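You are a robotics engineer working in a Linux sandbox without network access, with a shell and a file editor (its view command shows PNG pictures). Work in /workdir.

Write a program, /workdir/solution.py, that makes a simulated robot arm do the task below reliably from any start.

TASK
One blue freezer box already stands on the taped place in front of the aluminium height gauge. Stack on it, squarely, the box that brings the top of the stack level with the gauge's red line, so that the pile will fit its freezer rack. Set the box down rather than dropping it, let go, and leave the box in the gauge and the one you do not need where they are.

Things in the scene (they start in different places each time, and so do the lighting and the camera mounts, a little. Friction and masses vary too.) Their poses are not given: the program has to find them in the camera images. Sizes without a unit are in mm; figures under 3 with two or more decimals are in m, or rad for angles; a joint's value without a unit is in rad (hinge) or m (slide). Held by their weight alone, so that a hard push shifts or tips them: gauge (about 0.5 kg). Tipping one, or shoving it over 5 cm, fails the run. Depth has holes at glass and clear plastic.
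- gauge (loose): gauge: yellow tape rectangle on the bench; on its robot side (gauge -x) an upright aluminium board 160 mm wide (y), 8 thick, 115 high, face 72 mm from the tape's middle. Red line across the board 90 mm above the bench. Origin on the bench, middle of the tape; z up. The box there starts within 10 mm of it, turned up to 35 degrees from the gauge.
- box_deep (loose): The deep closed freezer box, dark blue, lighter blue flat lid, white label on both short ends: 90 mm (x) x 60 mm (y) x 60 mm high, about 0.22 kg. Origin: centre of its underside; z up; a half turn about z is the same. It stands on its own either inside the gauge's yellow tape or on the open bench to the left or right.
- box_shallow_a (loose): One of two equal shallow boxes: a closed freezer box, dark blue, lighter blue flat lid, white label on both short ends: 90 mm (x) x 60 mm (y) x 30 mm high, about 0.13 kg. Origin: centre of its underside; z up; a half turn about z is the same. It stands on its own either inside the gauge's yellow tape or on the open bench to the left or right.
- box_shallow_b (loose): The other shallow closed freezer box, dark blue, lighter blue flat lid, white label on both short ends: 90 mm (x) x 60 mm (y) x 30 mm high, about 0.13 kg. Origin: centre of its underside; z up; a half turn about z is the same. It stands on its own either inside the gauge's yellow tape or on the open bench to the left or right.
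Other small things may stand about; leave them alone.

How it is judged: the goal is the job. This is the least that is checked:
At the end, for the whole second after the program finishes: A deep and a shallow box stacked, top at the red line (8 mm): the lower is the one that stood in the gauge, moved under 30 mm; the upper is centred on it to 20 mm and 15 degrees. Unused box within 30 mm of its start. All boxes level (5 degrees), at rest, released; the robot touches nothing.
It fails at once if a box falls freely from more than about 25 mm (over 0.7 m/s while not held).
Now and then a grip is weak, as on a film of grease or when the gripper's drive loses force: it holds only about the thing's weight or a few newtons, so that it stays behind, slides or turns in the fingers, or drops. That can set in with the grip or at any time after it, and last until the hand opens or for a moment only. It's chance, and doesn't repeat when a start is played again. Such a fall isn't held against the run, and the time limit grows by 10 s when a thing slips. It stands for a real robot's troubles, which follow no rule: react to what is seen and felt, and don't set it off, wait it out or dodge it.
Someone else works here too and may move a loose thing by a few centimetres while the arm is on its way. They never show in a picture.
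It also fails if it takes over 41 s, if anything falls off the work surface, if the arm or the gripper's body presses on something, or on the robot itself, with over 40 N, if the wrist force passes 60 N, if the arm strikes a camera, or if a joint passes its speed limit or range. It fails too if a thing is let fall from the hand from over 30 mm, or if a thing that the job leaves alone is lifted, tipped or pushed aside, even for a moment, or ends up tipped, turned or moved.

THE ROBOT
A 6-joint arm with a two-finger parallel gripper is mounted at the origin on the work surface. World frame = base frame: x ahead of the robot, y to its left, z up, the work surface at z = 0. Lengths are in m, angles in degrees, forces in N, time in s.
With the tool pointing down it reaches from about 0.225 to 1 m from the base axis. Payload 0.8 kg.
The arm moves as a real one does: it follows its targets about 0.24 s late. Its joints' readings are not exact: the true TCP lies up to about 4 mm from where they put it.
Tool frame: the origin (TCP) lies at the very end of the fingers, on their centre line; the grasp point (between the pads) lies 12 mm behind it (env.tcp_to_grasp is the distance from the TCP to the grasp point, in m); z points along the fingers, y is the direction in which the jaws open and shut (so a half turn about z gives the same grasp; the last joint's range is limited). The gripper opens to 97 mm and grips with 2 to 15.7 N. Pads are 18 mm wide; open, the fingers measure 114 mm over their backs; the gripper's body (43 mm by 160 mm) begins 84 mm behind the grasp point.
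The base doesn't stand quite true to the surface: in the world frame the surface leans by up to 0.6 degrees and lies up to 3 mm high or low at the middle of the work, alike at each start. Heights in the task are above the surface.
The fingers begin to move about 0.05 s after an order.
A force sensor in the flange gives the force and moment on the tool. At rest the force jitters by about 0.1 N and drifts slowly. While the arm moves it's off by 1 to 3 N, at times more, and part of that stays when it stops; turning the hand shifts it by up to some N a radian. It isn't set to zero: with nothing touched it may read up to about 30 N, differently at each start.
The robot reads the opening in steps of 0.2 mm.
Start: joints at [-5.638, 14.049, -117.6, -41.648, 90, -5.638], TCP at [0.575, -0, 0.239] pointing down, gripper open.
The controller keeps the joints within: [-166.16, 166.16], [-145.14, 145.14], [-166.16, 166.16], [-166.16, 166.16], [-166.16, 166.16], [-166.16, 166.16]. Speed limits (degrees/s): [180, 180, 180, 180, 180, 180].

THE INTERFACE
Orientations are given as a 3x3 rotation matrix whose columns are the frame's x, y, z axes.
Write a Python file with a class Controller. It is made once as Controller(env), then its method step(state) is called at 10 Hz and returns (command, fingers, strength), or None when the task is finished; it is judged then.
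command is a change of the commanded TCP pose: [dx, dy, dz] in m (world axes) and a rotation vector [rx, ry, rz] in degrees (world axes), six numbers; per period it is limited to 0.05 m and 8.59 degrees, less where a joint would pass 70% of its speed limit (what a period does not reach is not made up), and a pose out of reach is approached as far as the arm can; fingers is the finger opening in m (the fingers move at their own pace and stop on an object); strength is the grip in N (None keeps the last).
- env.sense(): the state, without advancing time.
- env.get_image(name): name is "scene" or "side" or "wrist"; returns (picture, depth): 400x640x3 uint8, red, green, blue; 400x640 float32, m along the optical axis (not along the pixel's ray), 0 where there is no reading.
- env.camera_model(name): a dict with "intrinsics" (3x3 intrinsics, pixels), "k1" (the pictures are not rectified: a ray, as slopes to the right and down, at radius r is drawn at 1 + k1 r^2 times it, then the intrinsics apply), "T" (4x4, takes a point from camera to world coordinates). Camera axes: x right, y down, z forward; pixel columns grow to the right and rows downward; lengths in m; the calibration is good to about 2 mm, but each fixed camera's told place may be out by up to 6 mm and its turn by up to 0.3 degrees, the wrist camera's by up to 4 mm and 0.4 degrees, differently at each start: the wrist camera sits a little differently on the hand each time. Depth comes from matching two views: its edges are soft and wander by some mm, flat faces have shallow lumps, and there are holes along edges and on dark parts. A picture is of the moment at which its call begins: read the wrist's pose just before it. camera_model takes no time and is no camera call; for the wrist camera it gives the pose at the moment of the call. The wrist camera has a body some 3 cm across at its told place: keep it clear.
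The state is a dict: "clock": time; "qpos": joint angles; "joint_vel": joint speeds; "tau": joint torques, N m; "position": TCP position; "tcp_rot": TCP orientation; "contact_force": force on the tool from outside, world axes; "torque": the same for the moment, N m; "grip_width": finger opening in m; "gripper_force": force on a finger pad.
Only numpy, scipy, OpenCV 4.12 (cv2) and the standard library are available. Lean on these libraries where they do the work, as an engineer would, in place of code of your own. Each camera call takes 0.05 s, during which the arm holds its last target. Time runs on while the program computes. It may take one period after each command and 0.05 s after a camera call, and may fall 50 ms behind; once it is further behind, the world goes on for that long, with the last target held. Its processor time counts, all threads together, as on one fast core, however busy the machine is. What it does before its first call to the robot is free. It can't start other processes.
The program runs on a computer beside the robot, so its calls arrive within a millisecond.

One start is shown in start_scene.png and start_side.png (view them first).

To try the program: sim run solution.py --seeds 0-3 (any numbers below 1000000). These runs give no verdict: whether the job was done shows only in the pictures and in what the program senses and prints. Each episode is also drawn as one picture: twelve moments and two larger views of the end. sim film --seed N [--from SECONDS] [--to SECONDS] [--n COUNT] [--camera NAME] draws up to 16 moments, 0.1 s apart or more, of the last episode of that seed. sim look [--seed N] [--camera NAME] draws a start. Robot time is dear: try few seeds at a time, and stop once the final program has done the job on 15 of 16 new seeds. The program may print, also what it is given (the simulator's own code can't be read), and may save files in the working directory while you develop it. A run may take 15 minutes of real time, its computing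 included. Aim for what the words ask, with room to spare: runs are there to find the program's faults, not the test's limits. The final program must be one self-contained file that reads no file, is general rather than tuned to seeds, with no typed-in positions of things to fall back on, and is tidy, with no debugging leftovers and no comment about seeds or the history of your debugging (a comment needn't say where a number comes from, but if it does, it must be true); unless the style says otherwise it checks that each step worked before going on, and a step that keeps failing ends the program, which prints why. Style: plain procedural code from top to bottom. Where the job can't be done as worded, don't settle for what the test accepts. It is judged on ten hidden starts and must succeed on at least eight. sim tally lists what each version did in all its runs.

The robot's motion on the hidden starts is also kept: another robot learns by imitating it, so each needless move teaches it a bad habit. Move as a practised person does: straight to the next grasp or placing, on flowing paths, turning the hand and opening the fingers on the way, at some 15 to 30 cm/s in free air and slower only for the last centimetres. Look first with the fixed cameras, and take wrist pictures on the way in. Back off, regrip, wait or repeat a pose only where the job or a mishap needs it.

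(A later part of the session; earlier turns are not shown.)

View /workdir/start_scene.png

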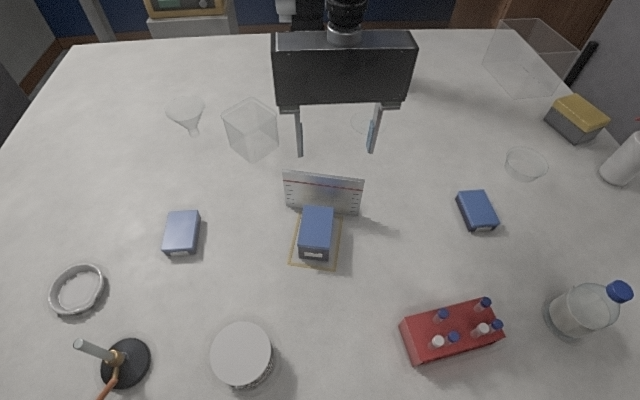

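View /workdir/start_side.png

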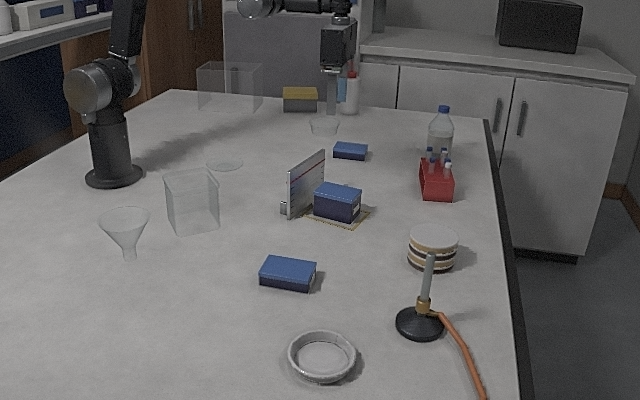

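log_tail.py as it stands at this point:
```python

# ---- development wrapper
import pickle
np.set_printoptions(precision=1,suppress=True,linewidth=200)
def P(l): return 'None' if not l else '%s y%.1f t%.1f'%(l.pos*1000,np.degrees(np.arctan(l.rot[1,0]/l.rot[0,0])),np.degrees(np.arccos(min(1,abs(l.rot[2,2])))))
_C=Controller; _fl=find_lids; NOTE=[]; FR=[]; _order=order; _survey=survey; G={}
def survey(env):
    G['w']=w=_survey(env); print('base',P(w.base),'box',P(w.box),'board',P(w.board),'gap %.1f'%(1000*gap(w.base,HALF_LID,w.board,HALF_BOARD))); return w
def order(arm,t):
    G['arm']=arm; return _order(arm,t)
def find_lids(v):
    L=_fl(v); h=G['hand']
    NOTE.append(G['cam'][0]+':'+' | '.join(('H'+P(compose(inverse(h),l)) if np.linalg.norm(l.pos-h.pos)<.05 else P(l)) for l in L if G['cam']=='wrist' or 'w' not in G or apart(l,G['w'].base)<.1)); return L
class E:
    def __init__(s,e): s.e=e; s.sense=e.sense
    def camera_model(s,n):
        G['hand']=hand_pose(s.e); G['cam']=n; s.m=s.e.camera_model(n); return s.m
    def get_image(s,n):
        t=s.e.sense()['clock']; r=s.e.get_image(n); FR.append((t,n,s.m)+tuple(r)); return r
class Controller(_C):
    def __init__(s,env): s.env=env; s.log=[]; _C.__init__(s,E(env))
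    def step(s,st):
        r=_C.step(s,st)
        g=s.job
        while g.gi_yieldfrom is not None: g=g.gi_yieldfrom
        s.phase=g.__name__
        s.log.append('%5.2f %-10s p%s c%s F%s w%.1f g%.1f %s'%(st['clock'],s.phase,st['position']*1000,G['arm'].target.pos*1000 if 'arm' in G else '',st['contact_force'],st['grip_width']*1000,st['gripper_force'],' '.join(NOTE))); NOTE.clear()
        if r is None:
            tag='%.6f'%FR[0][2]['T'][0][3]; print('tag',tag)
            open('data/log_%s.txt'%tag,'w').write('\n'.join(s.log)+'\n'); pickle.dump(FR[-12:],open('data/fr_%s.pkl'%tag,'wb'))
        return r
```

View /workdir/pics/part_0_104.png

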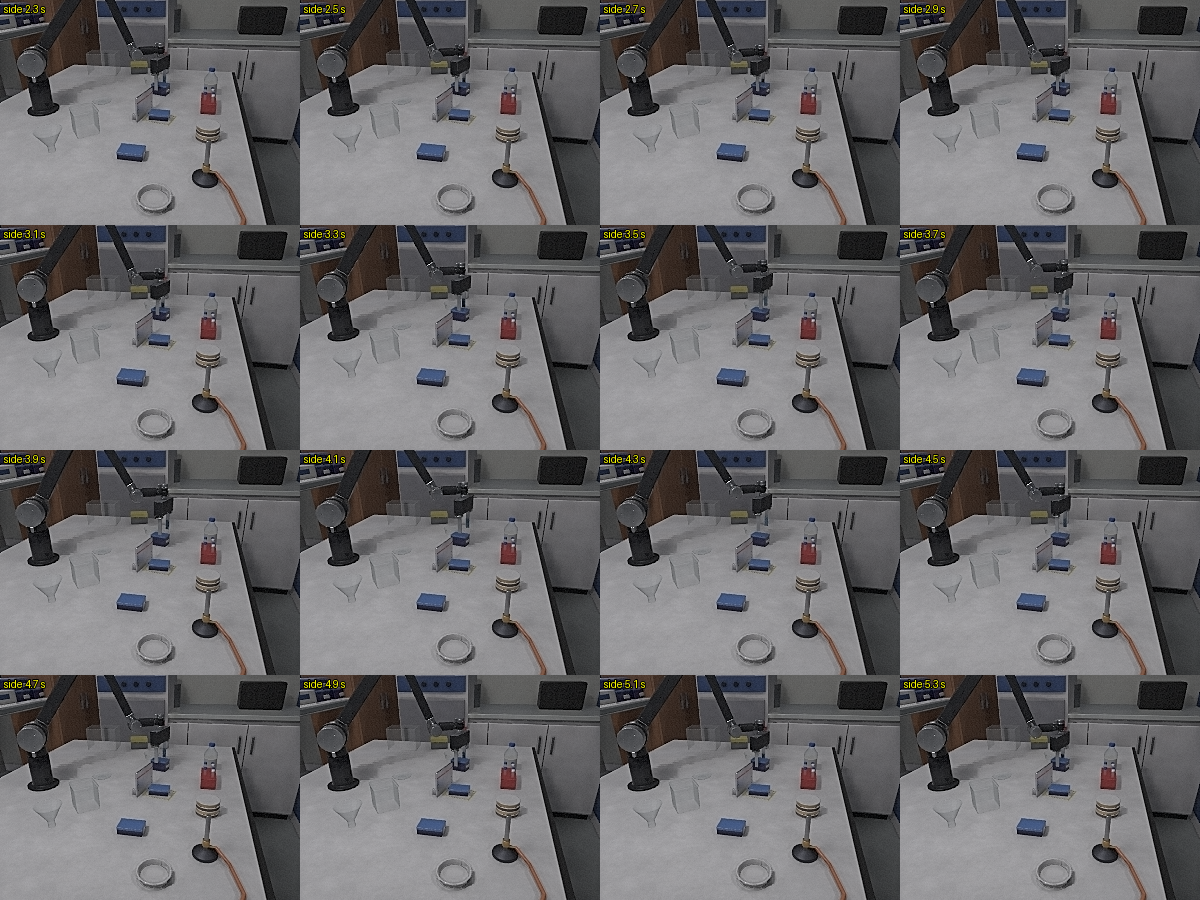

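```bash
cd /workdir; sim run solution.py --seeds 108-115 | grep -v drawn; python3 - <<'E'
import cv2,glob,numpy as np
T=[]
for s in range(100,116):
    im=cv2.imread(glob.glob(f'pics/film_*_{s}.png')[0])
    t=np.hstack([cv2.resize(im[40:225,:300],(300,185)),cv2.resize(im[490:675,900:],(300,185)),im[800:985,790:1050]])
    cv2.putText(t,str(s),(4,20),0,.7,(0,0,255),2);T.append(t)
cv2.imwrite('m0.png',np.hstack([np.vstack(T[:8]),np.vstack(T[8:])]))
E
sim tally | tail -8
```

View /workdir/m0.png

```text
seed 108: ran (7.47 s, 0.07 s of it while the program computed)
  peaks (forces smoothed over 0.04 s; joint_speed as a share of its limit): {'wrist_N': 6.62, 'joint_speed': 0.18}; upsets: ['box_shallow_a was moved 27 mm at 1.1 s']
  printed:
    The box was moved; following it.
    Stacked, 0.3 mm and 0.2 degrees off the lower box.
seed 109: ran (7.66 s, 0.06 s of it while the program computed)
  peaks (forces smoothed over 0.04 s; joint_speed as a share of its limit): {'wrist_N': 5.77, 'joint_speed': 0.16}
  printed:
    Stacked, 0.8 mm and 0.3 degrees off the lower box.
seed 110: ran (7.51 s, 0.06 s of it while the program computed)
  peaks (forces smoothed over 0.04 s; joint_speed as a share of its limit): {'wrist_N': 8.63, 'joint_speed': 0.16}
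  printed:
    Stacked, 0.7 mm and 0.2 degrees off the lower box.
seed 111: ran (7.61 s, 0.06 s of it while the program computed)
  peaks (forces smoothed over 0.04 s; joint_speed as a share of its limit): {'wrist_N': 7.72, 'joint_speed': 0.29}
  printed:
    Stacked, 0.5 mm and 0.2 degrees off the lower box.
seed 112: ran (7.45 s)
  peaks (forces smoothed over 0.04 s; joint_speed as a share of its limit): {'wrist_N': 6.43, 'joint_speed': 0.34}
  printed:
    Stacked, 0.2 mm and 0.1 degrees off the lower box.
seed 113: ran (8.95 s)
  peaks (forces smoothed over 0.04 s; joint_speed as a share of its limit): {'wrist_N': 7.08, 'joint_speed': 0.33}
  printed:
    Stacked, 1.1 mm and 0.5 degrees off the lower box.
seed 114: ran (7.4 s)
  peaks (forces smoothed over 0.04 s; joint_speed as a share of its limit): {'wrist_N': 4.25, 'joint_speed': 0.16}
  printed:
    Stacked, 0.9 mm and 0.1 degrees off the lower box.
seed 115: ran (7.95 s)
  peaks (forces smoothed over 0.04 s; joint_speed as a share of its limit): {'wrist_N': 4.54, 'joint_speed': 0.2}
  printed:
    Stacked, 0.6 mm and 0.1 degrees off the lower box.
8 run
version 5, fault.py: 1 runs, on seeds 4; peak wrist force 6 N, highest fall 39 mm, largest shift of a thing to be left alone 0 mm
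version 6, fault.py: 1 runs, on seeds 0; peak wrist force 9 N, highest fall 0 mm, largest shift of a thing to be left alone 0 mm
version 7, fault.py: 2 runs, on seeds 3-4; peak wrist force 7 N, highest fall 20 mm, largest shift of a thing to be left alone 0 mm
version 8, fault.py: 2 runs, on seeds 3-4; peak wrist force 10 N, highest fall 15 mm, largest shift of a thing to be left alone 0 mm
version 9, fault.py: 1 runs, on seeds 4; peak wrist force 7 N, highest fall 0 mm, largest shift of a thing to be left alone 0 mm
version 10, fault.py: 1 runs, on seeds 3; peak wrist force 8 N, highest fall 0 mm, largest shift of a thing to be left alone 0 mm
version 11, fault.py: 1 runs, on seeds 2; peak wrist force 7 N, highest fall 0 mm, largest shift of a thing to be left alone 0 mm
version 12, solution.py as it stands: 16 runs, on seeds 100-115; peak wrist force 9 N, highest fall 0 mm, largest shift of a thing to be left alone 0 mm
```

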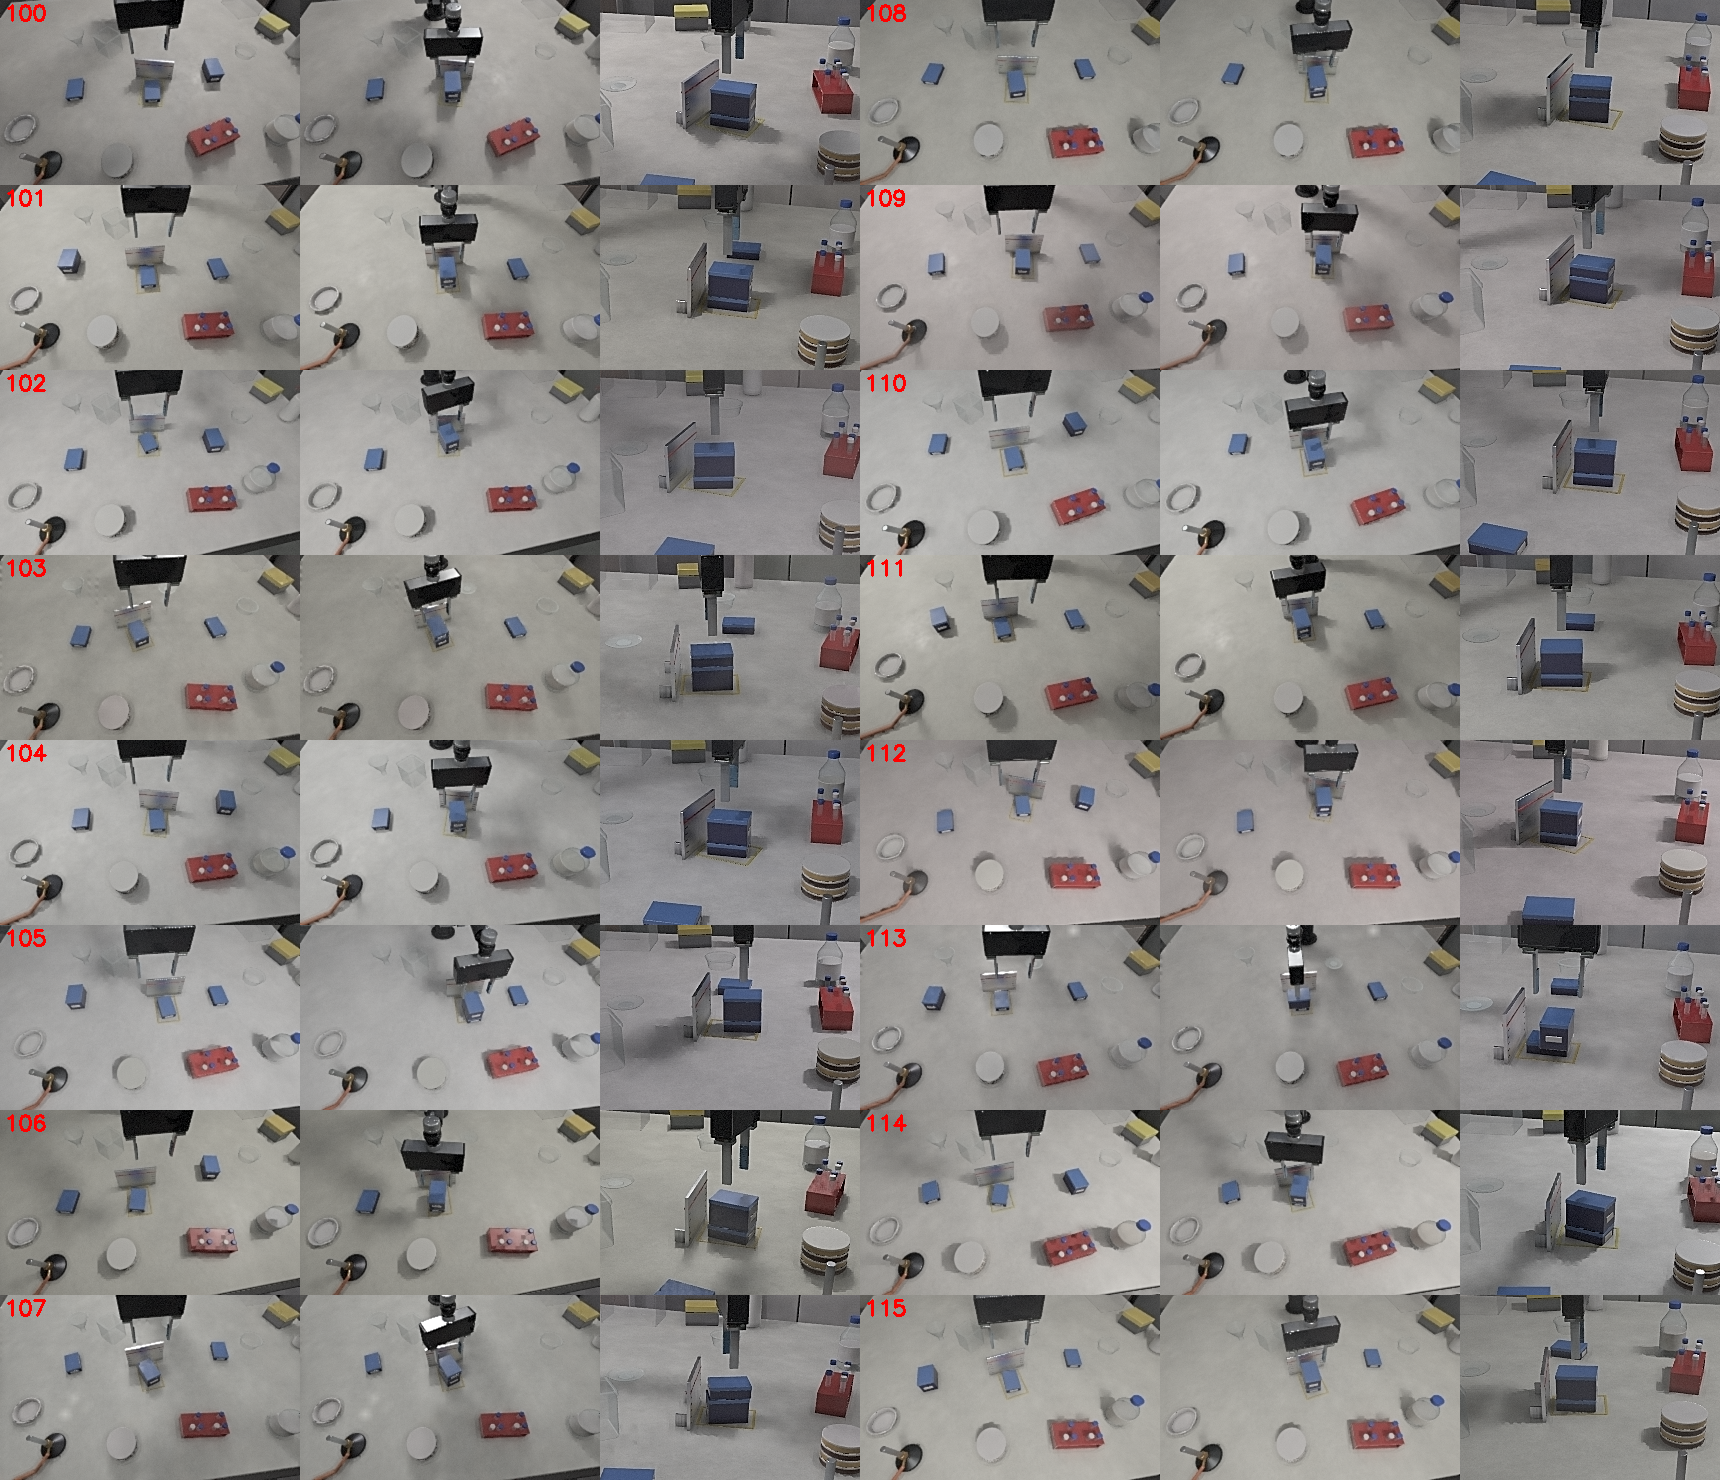

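```bash
cd /workdir; cp pics/film_35_107.png f107.png; sed -i "s/pickle.dump(FR\[-12:\],open('data\/fr_%s.pkl'%tag,'wb'))/[pickle.dump(FR[i:i+20],open('data\/fr_%s_%d.pkl'%(tag,i),'wb')) for i in range(0,len(FR),20)]/" log_tail.py; cat solution.py log_tail.py > dev.py; sim run dev.py --seeds 113 | tee o.txt; sim run dev.py --seeds 107 | tee -a o.txt; for t in $(grep tag o.txt | awk '{print $2}'); do cut -c1-45,100-260 data/log_$t.txt | grep -E 'reach|carry|touch'; done
```

View /workdir/f107.png

```text
seed 113: ran (7.6 s, 0.05 s of it while the program computed)
  peaks (forces smoothed over 0.04 s; joint_speed as a share of its limit): {'wrist_N': 6.06, 'joint_speed': 0.16}
  printed:
    base [512.  -41.9  32.4] y2.9 t0.0 box [ 497.9 -336.4   60.6] y-2.6 t0.0 board [433.  -51.8   3.3] y3.4 t0.0 gap 30.2
    Stacked, 1.0 mm and 0.1 degrees off the lower box.
    tag 0.934639
seed 113 drawn, picture: /workdir/pics/film_44_113.png
1 run
seed 107: ran (7.65 s, 0.05 s of it while the program computed)
  peaks (forces smoothed over 0.04 s; joint_speed as a share of its limit): {'wrist_N': 5.64, 'joint_speed': 0.36}
  printed:
    base [567.2 -10.8  60.8] y22.8 t0.0 box [480.6 325.5  31.7] y-6.2 t0.0 board [488.8 -16.8   3.9] y7.6 t0.0 gap 23.2
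    Stacked, 1.6 mm and 0.0 degrees off the lower box.
    tag 0.927062
seed 107 drawn, picture: /workdir/pics/film_45_107.png
1 run
 0.00 reach_box  p[574.4   0.  237.7] c[572.93.5  30.8] y6.2 t0.0 | [ 490.3 -332.    57.4] y-2.6 t0.0 | [504.4 -37.5  29.1] y2.3 t0.0 w:[512.  -41.9  32.4] y2.9 t0.0
 0.25 reach_box  p[574.5   0.  237.7] c[567.32.   32.4] y3.3 t0.0
 0.40 reach_box  p[575.   -2.1 238.1] c[558.69.6  32. ] y4.9 t0.0
 0.55 reach_box  p[572.3 -17.3 235.1] c[ 549. -42.3  32.3] y3.3 t0.0
 0.70 reach_box  p[565.9 -46.  228.4] c[ 541. -41.2  32.3] y6.4 t0.0
 0.85 reach_box  p[558.3 -81.1 218.3] c[ 532. -42.9  31.9] y3.5 t0.0 | [ 497.8 -336.5   62. ] y-5.6 t0.0
 1.00 reach_box  p[ 549.9 -118.2  206.9] c[ 50.8 -43.4  31.7] y3.2 t0.0 | [ 497.1 -337.4   61.7] y-4.7 t0.0
 1.15 reach_box  p[ 541.5 -155.6  195.4] c[ 50.4 -43.9  31.4] y3.4 t0.0 | [ 496.7 -338.    61.5] y-5.6 t0.0
 1.30 reach_box  p[ 532.9 -193.4  183.2] c[ 59.9 -43.7  31.3] y2.7 t0.0 | [ 496.2 -338.4   61.2] y-5.0 t0.0
 1.45 reach_box  p[ 522.6 -230.4  168.4] c[ 40.2 -44.4  31. ] y2.9 t0.0 | [ 495.9 -338.6   60.9] y-5.4 t0.0
 1.60 reach_box  p[ 510.9 -265.5  150.7] c[ 495.8 -339.3   60.6] y-5.5 t0.0
 1.75 reach_box  p[ 502.9 -300.5  132.5] c[ 495.6 -339.9   60.4] y-5.5 t0.0
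 1.90 reach_box  p[ 497.2 -323.9  110.4] c[ 495.3 -339.9   60.2] y-5.6 t0.0
 2.05 reach_box  p[ 495.6 -334.8   80.5] c[ 40.2  5.  20.5] y-0.1 t0.1
 2.20 reach_box  p[ 495.3 -338.7   53.5] c[ 40.4  1.1 -6.5] y-0.0 t0.1
 2.80 carry      p[ 495.5 -339.1   25.3] c[ 4
 2.90 carry      p[ 495.6 -339.1   25.3] c[ 4  0.8   1.5 -34.6] y0.2 t0.2
 3.05 carry      p[ 495.3 -339.    25.3] c[ 5  0.8   1.5 -34.5] y0.2 t0.2
 3.20 carry      p[ 494.8 -338.3   38.7] c[ 511.6 -39.5  32.2] y4.5 t0.0
 3.35 carry      p[ 500.2 -329.6   63.2] c[ 5  0.9   1.6 -34.6] y0.2 t0.4
 3.50 carry      p[ 502.2 -300.    75. ] c[ 5  0.8   1.5 -34.6] y0.2 t0.3
 3.65 carry      p[ 503.  -261.5   78.3] c[ 511.1 -38.5  32.3] y5.6 t0.0
 3.80 carry      p[ 504.9 -222.1   80.5] c[ 5  0.7   1.5 -34.6] y0.2 t0.1
 3.95 carry      p[ 510.3 -182.8   82.9] c[51  -44.8  30.8] y3.3 t0.0 | H[  0.7   1.5 -34.6] y0.2 t0.1
 4.10 carry      p[ 517.  -143.4   85.7] c[51.6   0.4 -34.9] y0.4 t0.1 | [511.1 -41.5  32.2] y5.7 t0.0
 4.25 carry      p[ 519.  -103.7   87.5] c[513 -42.1  31.2] y3.5 t0.0 | H[  0.6   1.5 -34.6] y0.1 t0.1
 4.40 carry      p[515.8 -68.9  84.9] c[510.6  1.6 -34.6] y0.3 t0.2
 4.55 carry      p[514.2 -50.4  80.5] c[510.6  3.  -35.2] y-2.4 t0.6
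 4.70 touch_down p[512.4 -43.8  69.1] c[510.6  1.5 -34.6] y0.3 t0.4
 4.85 touch_down p[511.3 -41.9  61.1] c[510.6
 4.95 touch_down p[511.2 -41.4  58.8] c[510.6
 5.05 touch_down p[511.3 -41.1  57.6] c[510.6
 0.00 reach_box  p[574.5   0.  237.7] c[572.67.4  27.8] y-6.2 t0.0 | [ 471.8 -335.7   24.9] y13.7 t0.0 | [572.   -8.9  56.9] y20.9 t0.0 w:[567.2 -10.8  60.8] y22.8 t0.0
 0.25 reach_box  p[574.4   0.1 237.7] c[565.60.8  60.7] y22.7 t0.0
 0.40 reach_box  p[575.    1.8 238.1] c[554.90.5  60.6] y22.8 t0.0
 0.55 reach_box  p[571.2  16.7 234. ] c[544.20.5  60.7] y22.5 t0.0
 0.70 reach_box  p[563.2  45.  226.9] c[533.21.1  60.7] y23.0 t0.0
 0.85 reach_box  p[553.8  79.5 216.9] c[522.4  60.5] y22.8 t0.0 | [479.5 324.7  33.1] y-7.7 t0.0
 1.00 reach_box  p[543.4 115.8 204.9] c[511.99.5  60.3] y22.3 t0.0 | [479.8 326.1  32.8] y-8.1 t0.0
 1.15 reach_box  p[532.7 152.3 192.5] c[501.9  60.2] y22.4 t0.0 | [480.5 326.5  32.6] y-7.8 t0.0
 1.30 reach_box  p[522.2 189.1 179.3] c[492.18.1  60.1] y22.3 t0.0 | [480.7 327.   32.5] y-7.8 t0.0
 1.45 reach_box  p[512.1 225.8 164.8] c[483. 7.   32.4] y-7.5 t0.0
 1.60 reach_box  p[499.9 260.9 146.9] c[480.9  32.2] y-7.7 t0.0
 1.75 reach_box  p[487.9 293.1 125.1] c[481. 8.2  32.1] y-7.7 t0.0
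 1.90 reach_box  p[481.9 314.4 102.1] c[481.18.4  31.9] y-7.6 t0.0
 2.05 reach_box  p[480.6 324.   71.4] c[481.3.5 39.6] y0.0 t0.1
 2.20 reach_box  p[480.2 326.9  42.4] c[481.4.6 10.7] y-0.0 t0.0
 2.80 carry      p[481.9 328.5  11.7] c[481.4
 2.90 carry      p[482.2 328.6  11.7] c[482.6  2.4 -20. ] y-0.1 t0.2
 3.05 carry      p[481.8 328.4  11.8] c[489.   2.4 -19.9] y-0.1 t0.1
 3.20 carry      p[481.3 328.1  25.6] c[498.310.8  60.7] y20.9 t0.0
 3.35 carry      p[486.9 321.9  55.5] c[510.8  2.4 -19.9] y0.1 t0.2
 3.50 carry      p[495.8 304.7  81.5] c[524.3  2.4 -19.9] y0.1 t0.5
 3.65 carry      p[506.2 277.9  95.9] c[535.88  60.7] y22.8 t0.0
 3.80 carry      p[518.8 244.3 101.6] c[545.3  2.4 -19.9] y0.1 t0.6
 3.95 carry      p[530.9 207.  102.7] c[552.7  2.5 -19.9] y-0.0 t0.5
 4.10 carry      p[541.5 168.3 102.9] c[558.411.1  60.6] y22.8 t0.0
 4.25 carry      p[550.7 129.1 103. ] c[564.9.4 -19.9] y0.0 t0.6 | [569.3  -9.   59.9] y22.4 t0.0
 4.40 carry      p[558.   89.2 103. ] c[568.   2.4 -19.9] y-0.1 t0.7 | [569.2  -9.6  60. ] y22.4 t0.0
 4.55 carry      p[563.7  49.1 103.5] c[568. .7 -19.7] y0.3 t0.9 | [566.1  -9.8  60.7] y22.7 t0.0
 4.70 carry      p[567.   17.4  98.3] c[568. .6 -19.9] y-0.1 t1.0
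 4.85 touch_down p[568.6   1.5  86.4] c[568.   2.5 -19.9] y-0.3 t1.0
 5.00 touch_down p[570.2  -4.4  77.2] c[568. 
 5.10 touch_down p[571.   -6.   74.3] c[568. 
 5.20 touch_down p[570.9  -6.8  72.5] c[568.
```

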